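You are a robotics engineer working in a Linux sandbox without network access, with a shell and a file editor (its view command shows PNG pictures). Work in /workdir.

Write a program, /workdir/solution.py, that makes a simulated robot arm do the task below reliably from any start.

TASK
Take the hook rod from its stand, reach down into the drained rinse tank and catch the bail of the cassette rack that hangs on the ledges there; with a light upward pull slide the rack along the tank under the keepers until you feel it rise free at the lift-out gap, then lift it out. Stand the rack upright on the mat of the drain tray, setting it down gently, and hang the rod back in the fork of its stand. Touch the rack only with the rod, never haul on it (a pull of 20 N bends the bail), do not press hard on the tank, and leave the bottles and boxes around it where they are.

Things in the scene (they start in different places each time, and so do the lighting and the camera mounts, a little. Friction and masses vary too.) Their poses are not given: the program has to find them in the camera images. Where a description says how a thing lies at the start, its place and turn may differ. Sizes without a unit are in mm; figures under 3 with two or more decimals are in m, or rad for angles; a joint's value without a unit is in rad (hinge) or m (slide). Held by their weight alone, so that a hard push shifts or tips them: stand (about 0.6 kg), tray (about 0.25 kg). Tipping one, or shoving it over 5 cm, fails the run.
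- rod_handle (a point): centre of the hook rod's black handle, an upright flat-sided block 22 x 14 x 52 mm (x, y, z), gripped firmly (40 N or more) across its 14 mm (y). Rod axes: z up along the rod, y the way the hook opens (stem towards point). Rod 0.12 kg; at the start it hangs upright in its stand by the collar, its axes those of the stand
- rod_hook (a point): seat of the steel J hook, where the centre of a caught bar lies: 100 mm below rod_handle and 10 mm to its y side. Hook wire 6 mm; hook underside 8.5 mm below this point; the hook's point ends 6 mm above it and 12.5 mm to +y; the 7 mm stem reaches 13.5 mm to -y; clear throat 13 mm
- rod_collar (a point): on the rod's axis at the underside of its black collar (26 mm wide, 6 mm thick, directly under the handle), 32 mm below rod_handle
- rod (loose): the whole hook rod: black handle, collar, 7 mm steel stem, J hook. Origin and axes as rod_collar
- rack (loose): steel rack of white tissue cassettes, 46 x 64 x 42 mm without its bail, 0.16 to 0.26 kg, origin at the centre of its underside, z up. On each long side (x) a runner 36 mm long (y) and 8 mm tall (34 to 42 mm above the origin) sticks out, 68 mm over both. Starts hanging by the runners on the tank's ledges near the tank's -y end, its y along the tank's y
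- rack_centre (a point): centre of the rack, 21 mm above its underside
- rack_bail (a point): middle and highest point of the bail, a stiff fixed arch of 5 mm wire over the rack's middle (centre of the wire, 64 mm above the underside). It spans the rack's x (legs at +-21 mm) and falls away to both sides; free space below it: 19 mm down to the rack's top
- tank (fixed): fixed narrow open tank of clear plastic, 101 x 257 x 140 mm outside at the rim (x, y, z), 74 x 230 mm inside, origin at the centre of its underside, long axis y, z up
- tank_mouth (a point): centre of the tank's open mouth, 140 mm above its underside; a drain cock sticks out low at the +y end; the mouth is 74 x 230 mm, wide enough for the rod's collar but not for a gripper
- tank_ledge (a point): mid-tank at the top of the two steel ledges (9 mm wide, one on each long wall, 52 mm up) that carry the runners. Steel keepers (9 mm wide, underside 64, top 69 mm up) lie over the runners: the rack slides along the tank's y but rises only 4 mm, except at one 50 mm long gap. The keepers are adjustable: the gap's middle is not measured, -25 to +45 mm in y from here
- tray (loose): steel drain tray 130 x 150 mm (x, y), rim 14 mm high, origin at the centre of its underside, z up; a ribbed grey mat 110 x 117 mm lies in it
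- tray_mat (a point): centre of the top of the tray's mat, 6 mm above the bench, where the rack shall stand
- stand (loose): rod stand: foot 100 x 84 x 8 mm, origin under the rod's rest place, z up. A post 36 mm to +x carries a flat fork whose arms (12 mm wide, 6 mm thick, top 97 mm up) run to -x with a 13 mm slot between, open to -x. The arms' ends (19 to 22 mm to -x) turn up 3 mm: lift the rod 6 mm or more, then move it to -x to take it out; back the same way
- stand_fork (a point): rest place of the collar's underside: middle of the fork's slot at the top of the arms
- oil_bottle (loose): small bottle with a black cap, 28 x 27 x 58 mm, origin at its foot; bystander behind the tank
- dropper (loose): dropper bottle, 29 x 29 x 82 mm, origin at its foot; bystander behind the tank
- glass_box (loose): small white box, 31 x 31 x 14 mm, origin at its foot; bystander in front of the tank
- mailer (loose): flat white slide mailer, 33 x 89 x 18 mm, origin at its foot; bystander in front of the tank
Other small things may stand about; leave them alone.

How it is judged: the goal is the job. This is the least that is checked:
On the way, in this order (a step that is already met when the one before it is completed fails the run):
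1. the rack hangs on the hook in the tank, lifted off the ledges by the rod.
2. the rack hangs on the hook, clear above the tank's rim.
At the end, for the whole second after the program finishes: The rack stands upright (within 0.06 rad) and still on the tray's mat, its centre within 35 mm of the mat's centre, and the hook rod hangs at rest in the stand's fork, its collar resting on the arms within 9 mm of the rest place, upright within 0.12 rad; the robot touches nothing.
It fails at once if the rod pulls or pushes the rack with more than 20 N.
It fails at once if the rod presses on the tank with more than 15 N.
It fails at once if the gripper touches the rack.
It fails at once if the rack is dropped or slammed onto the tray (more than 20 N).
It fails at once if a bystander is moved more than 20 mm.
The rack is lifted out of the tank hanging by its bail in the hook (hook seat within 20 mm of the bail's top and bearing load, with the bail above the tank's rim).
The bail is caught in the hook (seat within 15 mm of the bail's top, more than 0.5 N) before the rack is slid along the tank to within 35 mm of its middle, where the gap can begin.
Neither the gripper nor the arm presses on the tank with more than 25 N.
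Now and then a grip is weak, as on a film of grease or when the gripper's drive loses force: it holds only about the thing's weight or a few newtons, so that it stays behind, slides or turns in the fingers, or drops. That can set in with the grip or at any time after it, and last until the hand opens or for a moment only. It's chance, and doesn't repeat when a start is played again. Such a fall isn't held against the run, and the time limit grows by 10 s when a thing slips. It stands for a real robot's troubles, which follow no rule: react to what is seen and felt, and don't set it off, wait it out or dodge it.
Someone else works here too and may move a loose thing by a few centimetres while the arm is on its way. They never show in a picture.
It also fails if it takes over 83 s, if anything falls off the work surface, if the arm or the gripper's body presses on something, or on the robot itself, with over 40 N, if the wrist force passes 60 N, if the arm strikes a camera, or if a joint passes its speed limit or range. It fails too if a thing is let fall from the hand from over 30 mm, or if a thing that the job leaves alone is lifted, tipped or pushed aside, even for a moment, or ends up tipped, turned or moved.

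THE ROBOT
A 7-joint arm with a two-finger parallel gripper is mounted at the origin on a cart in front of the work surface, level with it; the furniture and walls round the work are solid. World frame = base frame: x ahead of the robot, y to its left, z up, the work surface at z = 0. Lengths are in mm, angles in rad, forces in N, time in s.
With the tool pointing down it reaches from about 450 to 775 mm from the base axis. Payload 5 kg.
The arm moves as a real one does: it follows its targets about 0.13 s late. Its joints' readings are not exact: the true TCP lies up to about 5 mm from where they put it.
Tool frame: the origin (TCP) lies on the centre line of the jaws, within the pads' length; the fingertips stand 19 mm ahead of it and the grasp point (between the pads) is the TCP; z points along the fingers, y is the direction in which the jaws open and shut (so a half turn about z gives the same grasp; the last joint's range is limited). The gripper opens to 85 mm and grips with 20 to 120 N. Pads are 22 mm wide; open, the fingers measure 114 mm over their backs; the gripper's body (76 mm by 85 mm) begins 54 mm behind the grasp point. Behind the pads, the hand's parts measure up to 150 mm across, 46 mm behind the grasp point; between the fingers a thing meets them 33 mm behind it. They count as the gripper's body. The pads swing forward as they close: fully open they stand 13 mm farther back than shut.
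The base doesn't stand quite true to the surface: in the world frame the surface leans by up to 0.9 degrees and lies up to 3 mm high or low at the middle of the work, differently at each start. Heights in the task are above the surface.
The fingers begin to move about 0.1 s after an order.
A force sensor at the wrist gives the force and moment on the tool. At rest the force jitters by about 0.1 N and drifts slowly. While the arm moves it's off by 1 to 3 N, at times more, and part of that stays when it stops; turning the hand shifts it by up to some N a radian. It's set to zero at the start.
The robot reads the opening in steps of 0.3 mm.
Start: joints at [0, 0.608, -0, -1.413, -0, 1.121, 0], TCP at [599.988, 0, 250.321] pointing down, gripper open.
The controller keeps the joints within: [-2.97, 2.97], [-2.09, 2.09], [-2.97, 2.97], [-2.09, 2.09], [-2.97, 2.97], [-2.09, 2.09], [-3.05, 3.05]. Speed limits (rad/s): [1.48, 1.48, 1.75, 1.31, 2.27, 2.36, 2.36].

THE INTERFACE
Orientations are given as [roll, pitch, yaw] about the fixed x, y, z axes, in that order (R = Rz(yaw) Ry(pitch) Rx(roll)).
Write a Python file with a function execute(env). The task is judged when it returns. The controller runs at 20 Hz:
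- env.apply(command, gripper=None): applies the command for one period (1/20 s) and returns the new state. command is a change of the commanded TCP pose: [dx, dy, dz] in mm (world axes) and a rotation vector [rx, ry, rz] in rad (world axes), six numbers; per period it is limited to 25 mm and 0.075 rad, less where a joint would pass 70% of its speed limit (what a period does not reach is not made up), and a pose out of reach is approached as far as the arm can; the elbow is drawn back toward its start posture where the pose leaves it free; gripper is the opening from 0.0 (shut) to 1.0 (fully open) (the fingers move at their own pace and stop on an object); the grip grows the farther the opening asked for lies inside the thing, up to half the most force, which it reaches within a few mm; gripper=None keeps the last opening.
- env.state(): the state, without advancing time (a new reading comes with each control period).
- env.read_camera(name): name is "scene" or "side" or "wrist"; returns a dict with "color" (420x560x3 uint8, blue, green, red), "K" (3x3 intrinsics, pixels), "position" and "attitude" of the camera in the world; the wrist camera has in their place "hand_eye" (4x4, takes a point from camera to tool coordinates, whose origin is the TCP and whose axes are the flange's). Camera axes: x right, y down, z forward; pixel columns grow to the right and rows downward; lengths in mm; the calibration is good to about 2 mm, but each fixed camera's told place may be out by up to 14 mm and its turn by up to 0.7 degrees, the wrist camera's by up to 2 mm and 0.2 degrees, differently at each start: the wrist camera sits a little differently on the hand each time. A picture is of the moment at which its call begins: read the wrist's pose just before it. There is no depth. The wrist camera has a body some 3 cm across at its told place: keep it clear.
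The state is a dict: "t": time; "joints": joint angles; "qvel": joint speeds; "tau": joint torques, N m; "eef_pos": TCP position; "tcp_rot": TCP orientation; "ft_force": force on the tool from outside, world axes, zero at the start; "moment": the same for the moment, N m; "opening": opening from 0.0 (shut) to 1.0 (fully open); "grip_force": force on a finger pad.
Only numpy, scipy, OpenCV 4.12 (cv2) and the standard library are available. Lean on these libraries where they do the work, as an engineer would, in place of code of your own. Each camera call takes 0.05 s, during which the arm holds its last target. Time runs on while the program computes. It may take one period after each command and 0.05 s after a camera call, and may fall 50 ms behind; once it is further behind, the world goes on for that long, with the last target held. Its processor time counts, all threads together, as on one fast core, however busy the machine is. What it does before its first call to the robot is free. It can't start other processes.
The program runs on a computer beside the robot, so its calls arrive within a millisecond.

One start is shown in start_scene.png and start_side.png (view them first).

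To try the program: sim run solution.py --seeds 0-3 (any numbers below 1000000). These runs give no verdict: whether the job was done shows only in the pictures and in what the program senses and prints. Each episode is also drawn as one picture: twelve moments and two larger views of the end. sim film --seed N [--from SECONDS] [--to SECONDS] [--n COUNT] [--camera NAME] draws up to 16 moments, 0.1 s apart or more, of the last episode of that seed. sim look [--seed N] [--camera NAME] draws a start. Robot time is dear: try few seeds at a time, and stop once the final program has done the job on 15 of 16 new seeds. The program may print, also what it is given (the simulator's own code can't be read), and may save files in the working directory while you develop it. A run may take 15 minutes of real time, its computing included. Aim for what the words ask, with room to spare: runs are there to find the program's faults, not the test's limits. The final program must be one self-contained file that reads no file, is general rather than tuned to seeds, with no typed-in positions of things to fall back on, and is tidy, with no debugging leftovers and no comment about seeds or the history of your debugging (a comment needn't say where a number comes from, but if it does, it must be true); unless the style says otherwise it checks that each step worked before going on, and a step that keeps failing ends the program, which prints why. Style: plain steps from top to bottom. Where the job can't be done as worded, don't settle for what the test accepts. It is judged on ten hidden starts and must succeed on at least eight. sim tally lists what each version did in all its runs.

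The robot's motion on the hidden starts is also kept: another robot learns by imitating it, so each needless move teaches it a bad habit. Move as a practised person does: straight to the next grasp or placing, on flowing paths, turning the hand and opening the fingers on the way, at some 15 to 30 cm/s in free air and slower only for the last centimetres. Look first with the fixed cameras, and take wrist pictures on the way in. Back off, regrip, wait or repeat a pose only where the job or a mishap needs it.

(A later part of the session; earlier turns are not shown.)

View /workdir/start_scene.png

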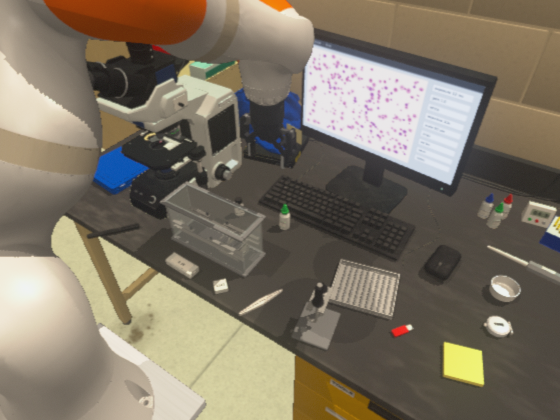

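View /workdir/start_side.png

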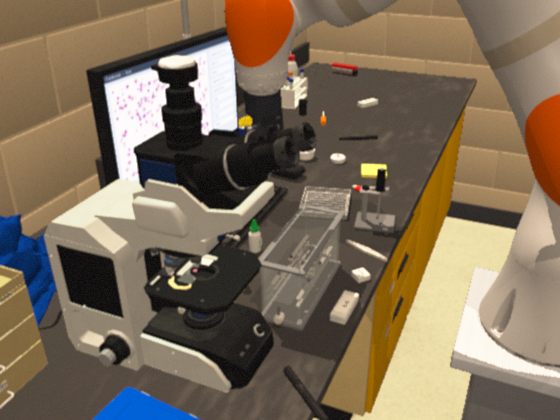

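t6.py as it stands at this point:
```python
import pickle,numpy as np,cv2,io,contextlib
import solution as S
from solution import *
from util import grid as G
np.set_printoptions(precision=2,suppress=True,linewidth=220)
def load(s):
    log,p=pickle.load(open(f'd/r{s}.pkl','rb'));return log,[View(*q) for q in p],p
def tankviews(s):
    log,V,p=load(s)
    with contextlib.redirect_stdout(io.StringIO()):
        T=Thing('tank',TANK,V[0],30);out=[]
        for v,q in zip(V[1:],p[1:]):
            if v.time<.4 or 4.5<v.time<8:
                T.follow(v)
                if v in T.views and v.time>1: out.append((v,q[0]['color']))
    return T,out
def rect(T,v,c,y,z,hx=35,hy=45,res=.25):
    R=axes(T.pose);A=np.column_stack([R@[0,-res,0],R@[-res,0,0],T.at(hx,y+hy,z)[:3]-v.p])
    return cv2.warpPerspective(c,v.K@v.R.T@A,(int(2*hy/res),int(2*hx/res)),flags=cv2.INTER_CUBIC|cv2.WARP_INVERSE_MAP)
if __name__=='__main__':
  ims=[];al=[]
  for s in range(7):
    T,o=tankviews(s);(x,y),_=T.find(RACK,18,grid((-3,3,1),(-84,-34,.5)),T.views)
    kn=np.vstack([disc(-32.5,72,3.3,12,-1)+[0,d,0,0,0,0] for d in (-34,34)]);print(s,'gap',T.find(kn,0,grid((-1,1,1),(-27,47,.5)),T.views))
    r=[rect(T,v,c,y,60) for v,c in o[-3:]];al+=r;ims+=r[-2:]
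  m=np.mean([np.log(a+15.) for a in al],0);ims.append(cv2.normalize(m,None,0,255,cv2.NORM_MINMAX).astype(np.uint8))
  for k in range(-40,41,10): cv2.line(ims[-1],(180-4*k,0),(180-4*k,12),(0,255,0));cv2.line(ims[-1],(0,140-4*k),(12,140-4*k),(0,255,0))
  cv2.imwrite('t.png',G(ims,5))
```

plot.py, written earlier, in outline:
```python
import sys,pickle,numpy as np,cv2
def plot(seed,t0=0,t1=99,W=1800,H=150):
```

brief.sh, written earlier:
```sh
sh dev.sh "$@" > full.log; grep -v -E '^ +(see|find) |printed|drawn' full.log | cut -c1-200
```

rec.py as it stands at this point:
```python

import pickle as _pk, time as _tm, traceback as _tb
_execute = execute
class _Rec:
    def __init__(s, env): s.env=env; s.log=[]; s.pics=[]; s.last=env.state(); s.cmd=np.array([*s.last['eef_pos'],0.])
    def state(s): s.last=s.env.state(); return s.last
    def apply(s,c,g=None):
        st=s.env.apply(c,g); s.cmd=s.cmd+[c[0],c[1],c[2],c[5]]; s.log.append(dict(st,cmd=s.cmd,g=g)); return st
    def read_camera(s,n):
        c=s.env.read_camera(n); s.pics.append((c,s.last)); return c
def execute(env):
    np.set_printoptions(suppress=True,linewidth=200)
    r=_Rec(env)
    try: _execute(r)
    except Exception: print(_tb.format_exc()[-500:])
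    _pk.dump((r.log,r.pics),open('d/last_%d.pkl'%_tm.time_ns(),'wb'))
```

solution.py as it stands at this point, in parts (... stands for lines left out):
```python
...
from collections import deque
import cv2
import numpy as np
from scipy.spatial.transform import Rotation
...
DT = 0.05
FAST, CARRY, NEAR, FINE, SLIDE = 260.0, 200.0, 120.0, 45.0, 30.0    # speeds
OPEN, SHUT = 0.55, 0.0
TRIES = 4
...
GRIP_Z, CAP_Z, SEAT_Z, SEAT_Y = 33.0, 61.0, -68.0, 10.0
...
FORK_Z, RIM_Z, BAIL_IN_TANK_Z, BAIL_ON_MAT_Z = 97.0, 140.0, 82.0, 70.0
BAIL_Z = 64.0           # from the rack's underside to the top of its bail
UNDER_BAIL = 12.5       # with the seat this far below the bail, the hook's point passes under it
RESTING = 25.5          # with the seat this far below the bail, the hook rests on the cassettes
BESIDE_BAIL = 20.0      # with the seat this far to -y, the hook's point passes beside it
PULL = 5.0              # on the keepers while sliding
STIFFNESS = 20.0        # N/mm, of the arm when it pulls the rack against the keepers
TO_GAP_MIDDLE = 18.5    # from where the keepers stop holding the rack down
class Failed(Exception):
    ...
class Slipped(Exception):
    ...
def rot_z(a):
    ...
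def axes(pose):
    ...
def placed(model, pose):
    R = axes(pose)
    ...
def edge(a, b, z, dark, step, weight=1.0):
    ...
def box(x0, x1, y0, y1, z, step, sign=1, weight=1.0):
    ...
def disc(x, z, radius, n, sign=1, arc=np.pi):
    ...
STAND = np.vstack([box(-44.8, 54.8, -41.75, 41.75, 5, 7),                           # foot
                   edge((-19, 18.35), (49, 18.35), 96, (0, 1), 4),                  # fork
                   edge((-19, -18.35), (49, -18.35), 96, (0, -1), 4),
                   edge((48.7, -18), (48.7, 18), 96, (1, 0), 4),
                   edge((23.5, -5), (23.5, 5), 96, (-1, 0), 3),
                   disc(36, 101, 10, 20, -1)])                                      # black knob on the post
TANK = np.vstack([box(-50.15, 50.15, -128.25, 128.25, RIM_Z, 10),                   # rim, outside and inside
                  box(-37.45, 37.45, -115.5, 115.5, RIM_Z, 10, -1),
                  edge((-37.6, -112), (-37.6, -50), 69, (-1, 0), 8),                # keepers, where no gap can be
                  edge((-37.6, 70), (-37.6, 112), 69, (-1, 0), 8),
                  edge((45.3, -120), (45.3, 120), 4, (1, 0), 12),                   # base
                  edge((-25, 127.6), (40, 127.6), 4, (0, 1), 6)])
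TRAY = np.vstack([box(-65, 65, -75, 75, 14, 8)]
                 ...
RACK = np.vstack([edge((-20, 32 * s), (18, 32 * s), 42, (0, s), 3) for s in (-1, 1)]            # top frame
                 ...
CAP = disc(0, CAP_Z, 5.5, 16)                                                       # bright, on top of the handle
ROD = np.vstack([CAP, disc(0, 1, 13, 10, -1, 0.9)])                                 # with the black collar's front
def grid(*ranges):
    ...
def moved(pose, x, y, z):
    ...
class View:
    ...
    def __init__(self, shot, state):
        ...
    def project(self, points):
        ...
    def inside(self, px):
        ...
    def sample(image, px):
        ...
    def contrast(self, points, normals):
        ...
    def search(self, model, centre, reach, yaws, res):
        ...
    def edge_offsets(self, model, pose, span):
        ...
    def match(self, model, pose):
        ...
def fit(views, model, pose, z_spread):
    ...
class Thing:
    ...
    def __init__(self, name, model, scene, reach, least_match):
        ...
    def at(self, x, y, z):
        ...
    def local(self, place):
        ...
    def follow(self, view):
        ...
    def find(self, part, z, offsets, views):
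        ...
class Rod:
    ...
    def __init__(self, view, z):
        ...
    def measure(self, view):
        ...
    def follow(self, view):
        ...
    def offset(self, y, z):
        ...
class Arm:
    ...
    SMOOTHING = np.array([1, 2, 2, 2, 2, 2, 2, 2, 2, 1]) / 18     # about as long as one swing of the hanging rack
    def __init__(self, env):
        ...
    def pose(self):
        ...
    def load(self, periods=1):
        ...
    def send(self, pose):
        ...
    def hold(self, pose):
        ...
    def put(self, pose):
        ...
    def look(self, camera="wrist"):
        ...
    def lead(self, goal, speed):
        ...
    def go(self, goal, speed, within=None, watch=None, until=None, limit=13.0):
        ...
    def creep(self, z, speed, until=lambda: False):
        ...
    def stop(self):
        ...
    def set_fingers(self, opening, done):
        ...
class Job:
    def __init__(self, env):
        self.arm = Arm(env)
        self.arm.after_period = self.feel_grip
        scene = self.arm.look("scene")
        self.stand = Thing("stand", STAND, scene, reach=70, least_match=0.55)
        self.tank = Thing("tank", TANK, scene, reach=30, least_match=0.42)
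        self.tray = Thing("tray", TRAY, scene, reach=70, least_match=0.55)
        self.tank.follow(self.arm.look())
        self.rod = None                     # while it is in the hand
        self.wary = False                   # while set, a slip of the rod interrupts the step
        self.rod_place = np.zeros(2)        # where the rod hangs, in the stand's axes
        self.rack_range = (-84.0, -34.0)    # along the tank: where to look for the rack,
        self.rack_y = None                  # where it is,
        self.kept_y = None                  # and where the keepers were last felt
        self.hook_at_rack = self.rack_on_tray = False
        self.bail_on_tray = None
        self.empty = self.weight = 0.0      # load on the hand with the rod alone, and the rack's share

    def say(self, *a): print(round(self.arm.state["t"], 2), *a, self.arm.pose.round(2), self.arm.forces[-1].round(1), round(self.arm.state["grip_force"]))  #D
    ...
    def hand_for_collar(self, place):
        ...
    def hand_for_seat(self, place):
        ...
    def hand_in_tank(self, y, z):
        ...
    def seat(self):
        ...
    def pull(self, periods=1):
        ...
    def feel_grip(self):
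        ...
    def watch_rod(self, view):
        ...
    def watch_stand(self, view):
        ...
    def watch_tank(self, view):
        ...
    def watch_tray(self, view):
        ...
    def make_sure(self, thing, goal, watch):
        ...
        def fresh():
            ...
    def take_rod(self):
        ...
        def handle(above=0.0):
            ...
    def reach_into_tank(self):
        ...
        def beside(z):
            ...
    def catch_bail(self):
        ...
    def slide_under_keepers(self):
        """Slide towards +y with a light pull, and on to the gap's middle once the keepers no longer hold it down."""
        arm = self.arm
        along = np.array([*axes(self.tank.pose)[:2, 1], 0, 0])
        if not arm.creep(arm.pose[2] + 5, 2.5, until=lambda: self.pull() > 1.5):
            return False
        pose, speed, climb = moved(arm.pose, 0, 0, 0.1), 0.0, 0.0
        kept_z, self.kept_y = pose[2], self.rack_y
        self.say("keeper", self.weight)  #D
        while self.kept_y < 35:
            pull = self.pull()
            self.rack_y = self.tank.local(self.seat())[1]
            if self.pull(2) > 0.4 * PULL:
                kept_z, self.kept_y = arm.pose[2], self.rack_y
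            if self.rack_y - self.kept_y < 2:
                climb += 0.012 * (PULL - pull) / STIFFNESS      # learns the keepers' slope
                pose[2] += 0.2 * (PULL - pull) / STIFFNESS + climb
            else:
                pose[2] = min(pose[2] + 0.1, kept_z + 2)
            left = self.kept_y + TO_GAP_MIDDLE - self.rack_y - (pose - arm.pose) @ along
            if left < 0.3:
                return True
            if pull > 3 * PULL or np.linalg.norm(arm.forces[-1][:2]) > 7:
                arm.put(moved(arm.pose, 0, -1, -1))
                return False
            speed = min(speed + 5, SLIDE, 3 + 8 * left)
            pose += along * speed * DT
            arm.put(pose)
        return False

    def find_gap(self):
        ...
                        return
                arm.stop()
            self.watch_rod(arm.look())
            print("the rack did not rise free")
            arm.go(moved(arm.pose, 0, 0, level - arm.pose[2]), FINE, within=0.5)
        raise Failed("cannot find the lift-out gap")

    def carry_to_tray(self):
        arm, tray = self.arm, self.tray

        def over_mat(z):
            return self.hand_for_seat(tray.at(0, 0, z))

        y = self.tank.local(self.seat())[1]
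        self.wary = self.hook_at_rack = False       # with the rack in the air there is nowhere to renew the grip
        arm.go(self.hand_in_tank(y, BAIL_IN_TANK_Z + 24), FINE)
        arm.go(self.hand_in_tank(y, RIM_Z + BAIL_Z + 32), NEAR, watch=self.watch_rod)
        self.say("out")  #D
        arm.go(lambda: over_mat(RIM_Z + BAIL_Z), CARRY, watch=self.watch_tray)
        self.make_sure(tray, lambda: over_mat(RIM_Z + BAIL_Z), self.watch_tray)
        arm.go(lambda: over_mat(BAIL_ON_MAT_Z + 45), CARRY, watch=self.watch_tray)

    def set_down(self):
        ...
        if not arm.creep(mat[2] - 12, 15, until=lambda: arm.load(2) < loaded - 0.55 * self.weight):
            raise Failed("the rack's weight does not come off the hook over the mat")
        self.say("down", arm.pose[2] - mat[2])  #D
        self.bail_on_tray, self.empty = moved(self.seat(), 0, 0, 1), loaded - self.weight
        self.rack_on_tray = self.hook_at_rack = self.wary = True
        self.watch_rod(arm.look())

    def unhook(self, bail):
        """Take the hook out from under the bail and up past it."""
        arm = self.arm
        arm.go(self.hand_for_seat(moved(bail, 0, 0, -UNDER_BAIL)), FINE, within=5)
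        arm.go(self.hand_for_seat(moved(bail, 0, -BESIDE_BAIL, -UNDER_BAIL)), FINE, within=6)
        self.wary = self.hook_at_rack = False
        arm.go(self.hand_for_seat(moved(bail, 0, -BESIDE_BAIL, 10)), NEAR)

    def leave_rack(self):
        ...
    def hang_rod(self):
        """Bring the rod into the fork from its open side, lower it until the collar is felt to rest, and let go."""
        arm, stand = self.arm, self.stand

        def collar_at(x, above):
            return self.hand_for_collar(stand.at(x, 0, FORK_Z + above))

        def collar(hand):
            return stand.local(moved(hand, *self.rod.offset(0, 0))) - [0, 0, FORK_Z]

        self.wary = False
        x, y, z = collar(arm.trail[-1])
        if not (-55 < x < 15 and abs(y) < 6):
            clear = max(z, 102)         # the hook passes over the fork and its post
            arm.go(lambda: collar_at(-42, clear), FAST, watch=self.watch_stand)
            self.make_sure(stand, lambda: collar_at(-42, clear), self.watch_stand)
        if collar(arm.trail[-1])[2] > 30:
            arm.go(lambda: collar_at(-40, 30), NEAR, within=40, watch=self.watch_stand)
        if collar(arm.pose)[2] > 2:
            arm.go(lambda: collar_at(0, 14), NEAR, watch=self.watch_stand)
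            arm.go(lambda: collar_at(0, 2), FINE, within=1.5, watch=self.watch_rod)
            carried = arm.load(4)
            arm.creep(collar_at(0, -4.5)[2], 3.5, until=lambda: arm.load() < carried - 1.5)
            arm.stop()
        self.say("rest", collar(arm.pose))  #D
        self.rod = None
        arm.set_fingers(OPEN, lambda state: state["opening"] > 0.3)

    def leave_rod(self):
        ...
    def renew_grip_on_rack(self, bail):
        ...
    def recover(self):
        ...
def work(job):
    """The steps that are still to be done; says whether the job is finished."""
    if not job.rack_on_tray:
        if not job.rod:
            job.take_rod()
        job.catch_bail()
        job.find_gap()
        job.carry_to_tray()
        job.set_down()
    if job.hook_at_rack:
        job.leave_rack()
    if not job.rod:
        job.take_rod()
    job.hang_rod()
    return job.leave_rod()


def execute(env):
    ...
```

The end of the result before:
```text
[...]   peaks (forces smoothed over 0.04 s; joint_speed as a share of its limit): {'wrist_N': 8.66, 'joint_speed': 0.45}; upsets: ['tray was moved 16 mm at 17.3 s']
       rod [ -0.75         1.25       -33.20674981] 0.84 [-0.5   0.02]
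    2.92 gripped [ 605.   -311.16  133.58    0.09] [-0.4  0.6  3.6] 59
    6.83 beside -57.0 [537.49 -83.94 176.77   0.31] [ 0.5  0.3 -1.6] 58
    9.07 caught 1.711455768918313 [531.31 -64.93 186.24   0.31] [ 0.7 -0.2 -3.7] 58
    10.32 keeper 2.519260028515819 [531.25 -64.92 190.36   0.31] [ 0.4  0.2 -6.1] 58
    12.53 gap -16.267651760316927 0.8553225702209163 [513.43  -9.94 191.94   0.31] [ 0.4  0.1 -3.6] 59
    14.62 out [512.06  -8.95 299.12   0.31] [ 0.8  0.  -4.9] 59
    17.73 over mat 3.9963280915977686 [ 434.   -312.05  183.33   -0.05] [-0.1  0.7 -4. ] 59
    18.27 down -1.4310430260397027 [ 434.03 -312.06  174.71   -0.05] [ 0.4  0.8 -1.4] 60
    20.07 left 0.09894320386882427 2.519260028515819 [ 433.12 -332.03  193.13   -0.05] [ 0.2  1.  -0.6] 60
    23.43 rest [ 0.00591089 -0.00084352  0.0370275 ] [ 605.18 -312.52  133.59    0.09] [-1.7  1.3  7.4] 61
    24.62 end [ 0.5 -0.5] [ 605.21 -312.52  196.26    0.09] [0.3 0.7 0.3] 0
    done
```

```bash
cd /workdir; grep -A60 'seed 8: ran' full.log | grep -E 'tray'; cat > t9.py <<'E'
from t6 import *
for s,t in ((8,17.3),(2,18.8),(3,1.2)):
    log,V,p=load(s);print([ (round(l['t'],2),l['eef_pos'].round()) for l in log if abs(l['t']-t)<.08])
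log,V,p=load(0);T=Thing('tank',TANK,V[0],30,.42)
for v in V[1:]:
    if v.time<.4 or 4.5<v.time<8: T.follow(v)
for dy in (-8,0,8):
    P=T.pose.copy();P[:3]+=axes(P)[:,1]*dy;P=fit(T.views,TANK,P,3);print(P,[round(v.match(TANK,P),2) for v in T.views])
from plot import pics
cv2.imwrite('t.png',np.vstack([pics(8,16,25,6)[:700],pics(0,5.5,9.5,6)[:350]]))
E
python3 t9.py
```

View /workdir/t.png

```text
  peaks (forces smoothed over 0.04 s; joint_speed as a share of its limit): {'wrist_N': 8.66, 'joint_speed': 0.45}; upsets: ['tray was moved 16 mm at 17.3 s']
       see tray 1 [ 432.8 -300.1    1.6   -4.4   -0.1    0.1] 0.64 [510. -17. 331.]
       see tray 2 [ 433.3 -299.1    5.1   -4.4   -0.5    0.4] 0.82 [498. -69. 332.]
       see tray 3 [ 433.6 -299.2    5.9   -4.5   -0.3    0.3] 0.97 [ 481. -136.  325.]
       see tray 3 [ 433.7 -300.     5.8   -4.6   -0.1    0.2] 0.93 [ 463. -203.  319.]
       see tray 3 [ 433.7 -300.7    5.4   -4.6   -0.2    0.2] 0.79 [ 445. -270.  314.]
       see tray 3 [ 433.8 -301.     4.9   -4.5   -0.2    0.1] 0.76 [ 435. -308.  286.]
[(17.23, array([ 434., -312.,  213.])), (17.27, array([ 434., -312.,  208.])), (17.32, array([ 434., -312.,  204.])), (17.38, array([ 434., -312.,  200.]))]
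[(18.74, array([ 619., -318.,  224.])), (18.79, array([ 619., -318.,  216.])), (18.84, array([ 619., -318.,  208.]))]
[(1.13, array([ 600., -142.,  229.])), (1.18, array([ 600., -155.,  228.])), (1.23, array([ 600., -168.,  226.]))]
   see tank 1 [439.6  63.2   4.4  21.8   0.2  -0.6] 0.49 [451. -64. 278.]
   see tank 2 [440.8  63.9   6.1  21.7   0.8  -1.2] 0.73 [458. -19. 279.]
   see tank 3 [440.8  64.3   6.3  21.6   1.1  -1.2] 0.68 [456. -17. 255.]
[442.69  55.81   6.41   0.22   0.01  -0.01] [np.float64(0.54), np.float64(0.66), np.float64(0.62)]
[440.78  64.27   6.27   0.22   0.01  -0.01] [np.float64(0.66), np.float64(0.73), np.float64(0.7)]
[438.98  72.36   6.35   0.22   0.01  -0.01] [np.float64(0.56), np.float64(0.6), np.float64(0.61)]
```

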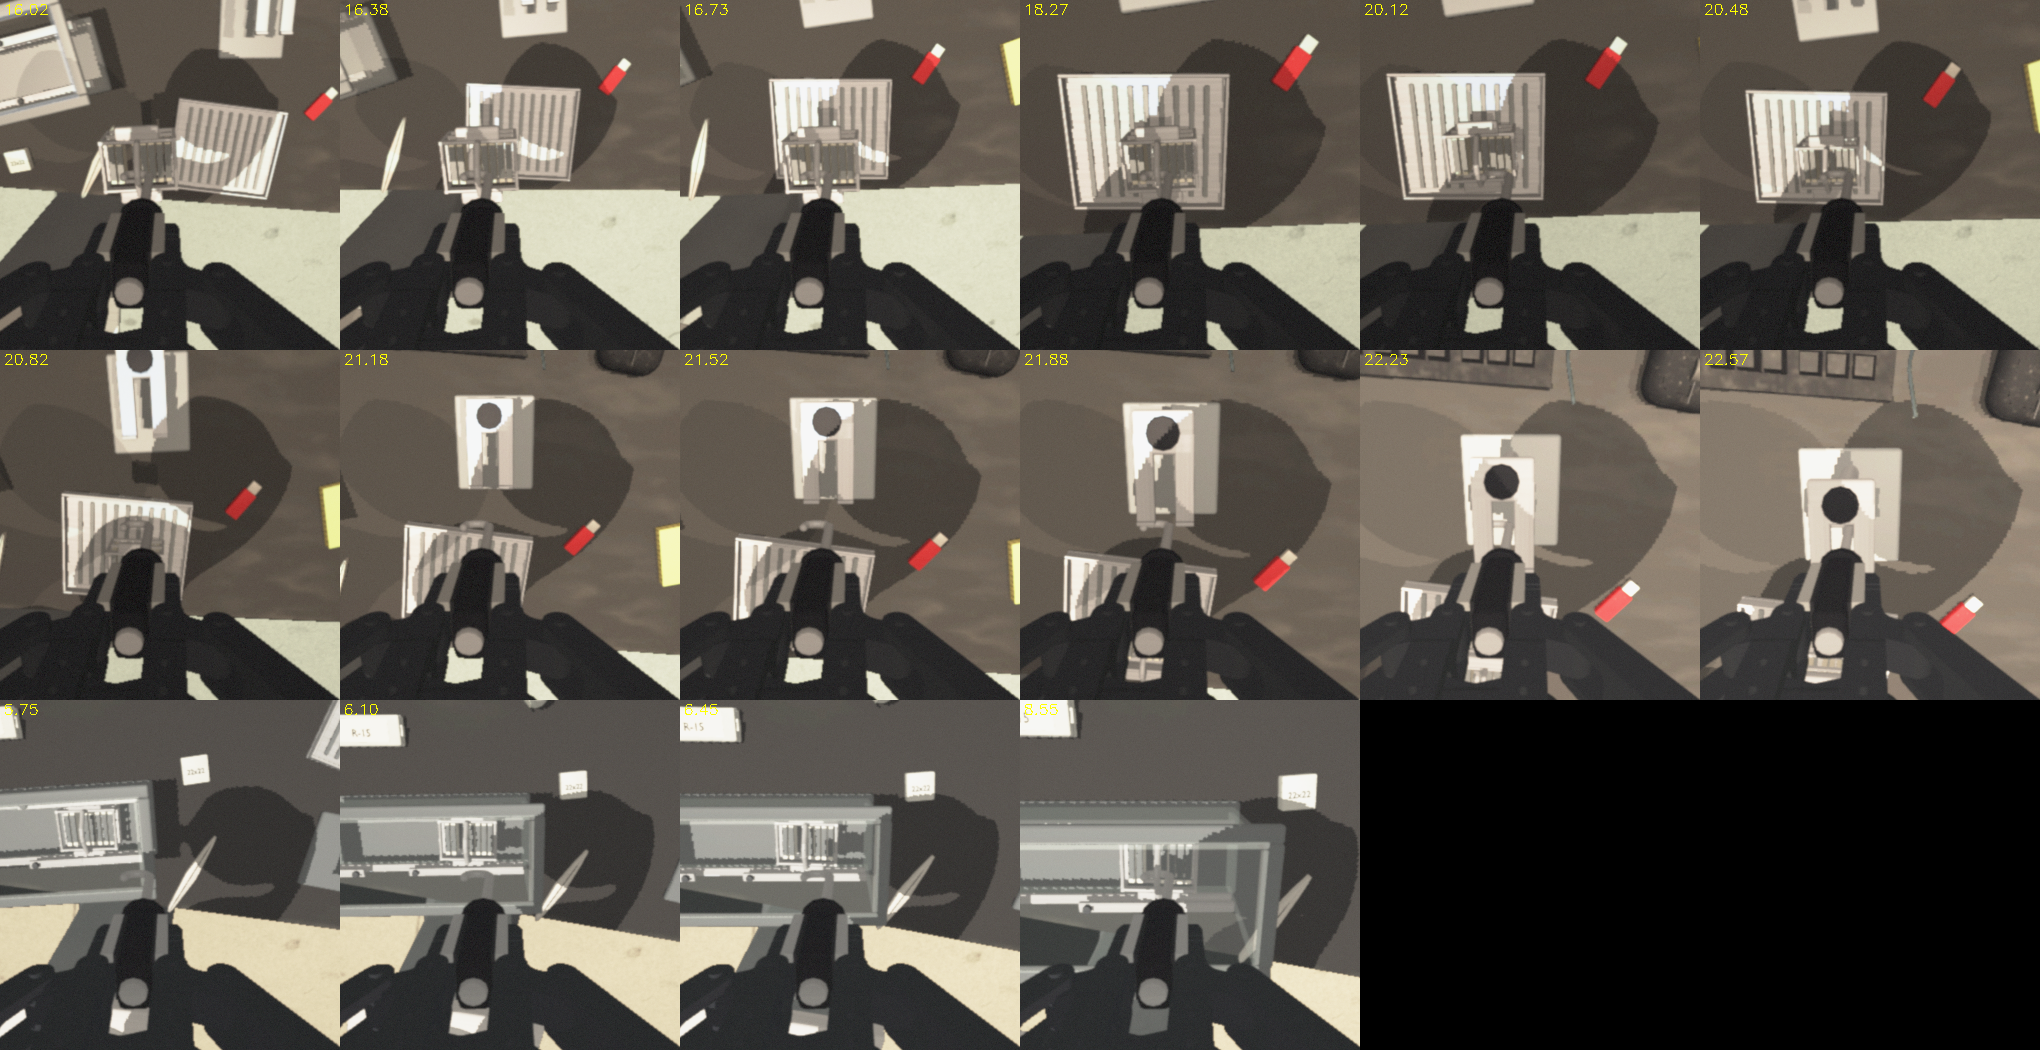

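```bash
cd /workdir; python3 - <<'E'
s=open('solution.py').read()
def rep(a,b):
    global s
    assert s.count(a)==1,(s.count(a),a);s=s.replace(a,b)
a=s.index('    def carry_to_tray');b=s.index('    def unhook')
s=s[:a]+'''    def lift_out(self):
        y = self.tank.local(self.seat())[1]
        self.wary = self.hook_at_rack = False       # with the rack in the air there is nowhere to renew the grip
        self.arm.go(self.hand_in_tank(y, BAIL_IN_TANK_Z + 24), FINE)
        self.arm.go(self.hand_in_tank(y, RIM_Z + BAIL_Z + 32), NEAR, watch=self.watch_rod)
        self.say("out", self.pull(8))  #D
        if self.pull(8) < -0.7 * self.weight:
            raise Failed("the rack has come off the hook")

    def over_mat(self, height):
        """The hand's pose with the rack so high over the mat's middle; off the middle it keeps above the tray's rim."""
        hand = self.hand_for_seat(self.tray.at(0, 0, BAIL_ON_MAT_Z))
        centred = np.linalg.norm(hand[:2] - self.arm.trail[-1][:2]) < 5
        return moved(hand, 0, 0, height if centred else max(height, 20))

    def carry_to_tray(self):
        self.arm.go(lambda: self.over_mat(RIM_Z - 5), CARRY, watch=self.watch_tray)
        self.make_sure(self.tray, lambda: self.over_mat(RIM_Z - 5), self.watch_tray)
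        self.arm.go(lambda: self.over_mat(45), CARRY, watch=self.watch_tray)

    def set_down(self):
        """Lower the rack until the mat takes its weight, and see that it stands in the middle."""
        arm = self.arm
        for _ in range(3):
            arm.go(lambda: self.over_mat(14), NEAR, watch=self.watch_tray)
            arm.go(lambda: self.over_mat(4), 30, within=4, watch=self.watch_tray)
            loaded = arm.load(5)
            if not arm.creep(arm.pose[2] - 20, 15, until=lambda: arm.load(2) < loaded - 0.55 * self.weight):
                raise Failed("the rack's weight does not come off the hook over the mat")
            self.bail_on_tray, self.empty = moved(self.seat(), 0, 0, 1), loaded - self.weight
            view = arm.look()
            self.tray.follow(view)
            self.say("down", self.tray.local(self.bail_on_tray).round(1))  #D
            if np.linalg.norm(self.tray.local(self.bail_on_tray)[:2]) < 12:
                self.rack_on_tray = self.hook_at_rack = self.wary = True
                self.watch_rod(view)
                return
            print("the tray has moved")
            arm.go(moved(arm.pose, 0, 0, 20), FINE, within=10)
        raise Failed("cannot set the rack down in the middle of the mat")

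'''+s[b:]
rep("        job.carry_to_tray()\n","        job.lift_out()\n        job.carry_to_tray()\n")
rep("while self.kept_y < 35:","while self.kept_y < 40:")
rep('''        self.wary = False
        x, y, z = collar(arm.trail[-1])
''','''        def before_fork():
            x, y, _ = collar(arm.trail[-1])
            return collar_at(-40, 30 if np.hypot(x + 40, y) < 16 else 102)

        self.wary = False
        x, y, z = collar(arm.trail[-1])
''')
rep("arm.go(lambda: collar_at(-40, 30), NEAR, within=40","arm.go(before_fork, NEAR, within=40")
open('solution.py','w').write(s)
r=open('rec.py').read()
r=r.replace("        st=s.env.apply(c,g);","""        g0=g;weak=False
        if _INJ and s.log and _INJ[0]<=s.log[-1]['t']<_INJ[0]+_INJ[1] and not getattr(s,'off',0):
            if g is not None and g>.2: s.off=1
            else: g=_INJ[2]/85;weak=True
        st=s.env.apply(c,g)
        if weak and _INJ[3] and st['opening']>.1: st=dict(st,grip_force=58.)
        pass;""").replace("_execute = execute","_execute = execute\n_INJ=eval(open('inj.txt').read())")
open('rec.py','w').write(r)
E
inj(){ echo "($2)" > inj.txt; echo "=== inject $2"; sh brief.sh $1 | grep -v ' lost '; cp d/r$1.pkl d/r$3.pkl; }
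inj 8 3.0,99,13.93,1 i1; inj 4 9.0,99,13.85,1 i2; inj 7 11.5,99,13.93,0 i3; echo None > inj.txt
```

```text
=== inject 3.0,99,13.93,1
seed 8: ran (28.57 s, 0.12 s of it while the program computed)
  peaks (forces smoothed over 0.04 s; joint_speed as a share of its limit): {'wrist_N': 9.19, 'joint_speed': 0.45}; upsets: ['tray was moved 16 mm at 19.0 s']
       rod [ -0.5          1.25       -33.18600929] 0.84 [0.   0.04]
    2.92 gripped [ 605.06 -311.21  133.81    0.09] [-0.1  0.4  3.5] 58
       rod moved 4.5 0.0 0.88004714
    3.4 s: the rod moved in the fingers
    3.67 rest [0.23541683 0.57897174 1.05638435] [ 605.31 -311.98  139.36    0.09] [ 0.7 -0.7  3.3] 58
       rod [  0.25       1.25     -33.126582] 0.85 [0.   0.04]
    4.62 gripped [ 604.46 -310.94  133.75    0.09] [-0.3  0.8  3.4] 58
    8.52 beside -57.0 [536.48 -84.28 176.42   0.31] [ 0.1  0.3 -1.5] 58
    10.87 caught 2.299910096375669 [530.3  -65.28 186.48   0.31] [ 0.5 -0.2 -3.8] 58
    12.07 keeper 2.3972160903127637 [530.25 -65.26 190.49   0.31] [ 0.4 -0.1 -5.7] 58
    14.32 gap -14.750946863239717 2.3573187223102168 [511.97  -8.85 192.12   0.31] [ 0.8  0.5 -3.4] 59
    16.37 out 0.671815637783939 [510.63  -7.84 298.71   0.31] [ 0.9  0.5 -4.4] 59
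    20.87 down [-0.4 -0.4 70.8] [ 441.94 -298.79  173.99   -0.04] [ 0.1  0.7 -0.9] 60
    22.67 left 0.986156320887531 2.3972160903127637 [ 441.05 -318.76  192.4    -0.04] [ 0.3  0.8 -1.2] 60
    26.02 rest [ 0.01801896 -0.00028688  0.0334736 ] [ 604.57 -312.58  133.76    0.09] [-1.6  1.1  7.3] 61
    27.22 end [ 1.  -0.5] [ 604.59 -312.6   196.44    0.09] [0.4 0.1 0.1] 0
    done
=== inject 9.0,99,13.85,1
seed 4: ran (27.08 s, 0.13 s of it while the program computed)
  peaks (forces smoothed over 0.04 s; joint_speed as a share of its limit): {'wrist_N': 8.46, 'joint_speed': 0.5}
       rod [  0.           0.5        -33.06752738] 0.84 [-0.5   0.02]
    2.88 gripped [ 616.12 -291.1   133.86    0.07] [0.7 0.5 2.8] 59
    3.1 s: the grip went weak
    3.23 rest [-0.51040028  0.51491462  0.99766165] [ 615.97 -291.16  134.85    0.07] [ 0.5  0.2 -0.8] 27
       rod [ -0.25         0.5        -33.18257193] 0.85 [-0.5   0.02]
    3.98 gripped [ 615.95 -290.8   133.98    0.07] [ 0.7 -0.   4. ] 58
    8.08 beside -57.0 [453.25 -35.13 177.09  -0.21] [ 0.3  0.2 -1.7] 58
    10.13 caught 0.5365155516836069 [457.34 -15.56 186.51  -0.21] [ 0.4  0.3 -3. ] 58
    11.48 keeper 2.5370097792016826 [457.24 -15.57 190.91  -0.21] [ 0.4  0.8 -6.7] 58
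    13.63 gap -18.002800594133664 -0.9018315401539078 [468.61  39.45 192.42  -0.21] [ 0.3  0.9 -3.4] 58
    15.73 out 0.4545246563735996 [468.62  40.68 300.62  -0.21] [ 0.5 -0.3 -4.7] 58
    19.38 down [-0.1  0.  70. ] [ 436.93 -287.13  175.08   -0.07] [ 0.3  0.  -0.7] 58
    21.18 left 0.585477727885023 2.5370097792016826 [ 435.47 -307.07  193.5    -0.07] [ 0.2  0.5 -1.4] 58
    24.53 rest [ 0.01703248 -0.01912835 -0.03276231] [ 616.64 -291.64  133.93    0.07] [-0.5  0.6  5.2] 58
    25.73 end [1. 0.] [ 616.65 -291.65  196.62    0.07] [0.1 0.1 0.5] 0
    done
=== inject 11.5,99,13.93,0
seed 7: ran (32.96 s, 0.21 s of it while the program computed)
  peaks (forces smoothed over 0.04 s; joint_speed as a share of its limit): {'wrist_N': 8.97, 'joint_speed': 0.5}
       rod [  0.25         1.         -32.90825665] 0.78 [-1.    0.04]
    2.85 gripped [ 607.15 -269.27  132.84    0.3 ] [-0.2  1.   3.1] 59
    6.75 beside -57.5 [562.27 -76.63 177.3   -0.1 ] [-0.3 -0.5 -1.6] 59
    8.9 caught 1.1209853963857483 [564.22 -56.79 187.66  -0.1 ] [ 0.2 -0.2 -3.7] 59
    10.3 keeper 2.756737731839456 [564.14 -56.79 192.14  -0.1 ] [ 0.2  0.2 -6.5] 58
    11.7 s: the grip went weak
       rod moved 9.0 -0.020000000000000018 0.861649
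    14.4 renewed 9.0 -0.020000000000000018 [567.48 -23.02 182.31  -0.1 ] [ 0.3 -0.1 -1.1] 60
    16.15 caught 2.011492748391788 [565.18 -25.68 197.82  -0.1 ] [ 0.   0.5 -2.2] 60
    17.6 keeper 2.656965863652049 [565.11 -25.71 202.46  -0.1 ] [ 0.2  0.1 -5.6] 60
    19.85 gap 15.056410604790123 32.175507989271686 [571.03  33.2  204.34  -0.1 ] [ 0.5  0.3 -3.8] 60
    21.9 out 0.10195775903988391 [569.15  33.08 310.86  -0.1 ] [ 0.3 -0.3 -4. ] 60
    25.5 down [-0.1 -0.  72.1] [ 421.72 -269.97  181.04    0.04] [-0.  -0.1 -0.5] 60
    27.3 left 0.8368948459040135 2.656965863652049 [ 422.49 -289.94  199.47    0.04] [ 0.5 -0.1 -1.8] 60
    30.35 rest [-0.01159313  0.00284635  0.95121337] [ 605.74 -270.04  142.74    0.3 ] [-1.2  0.5  3.5] 61
    31.55 end [-1.  0.] [ 605.78 -270.07  205.5     0.3 ] [-0.1  0.2  0.3] 0
    done
```

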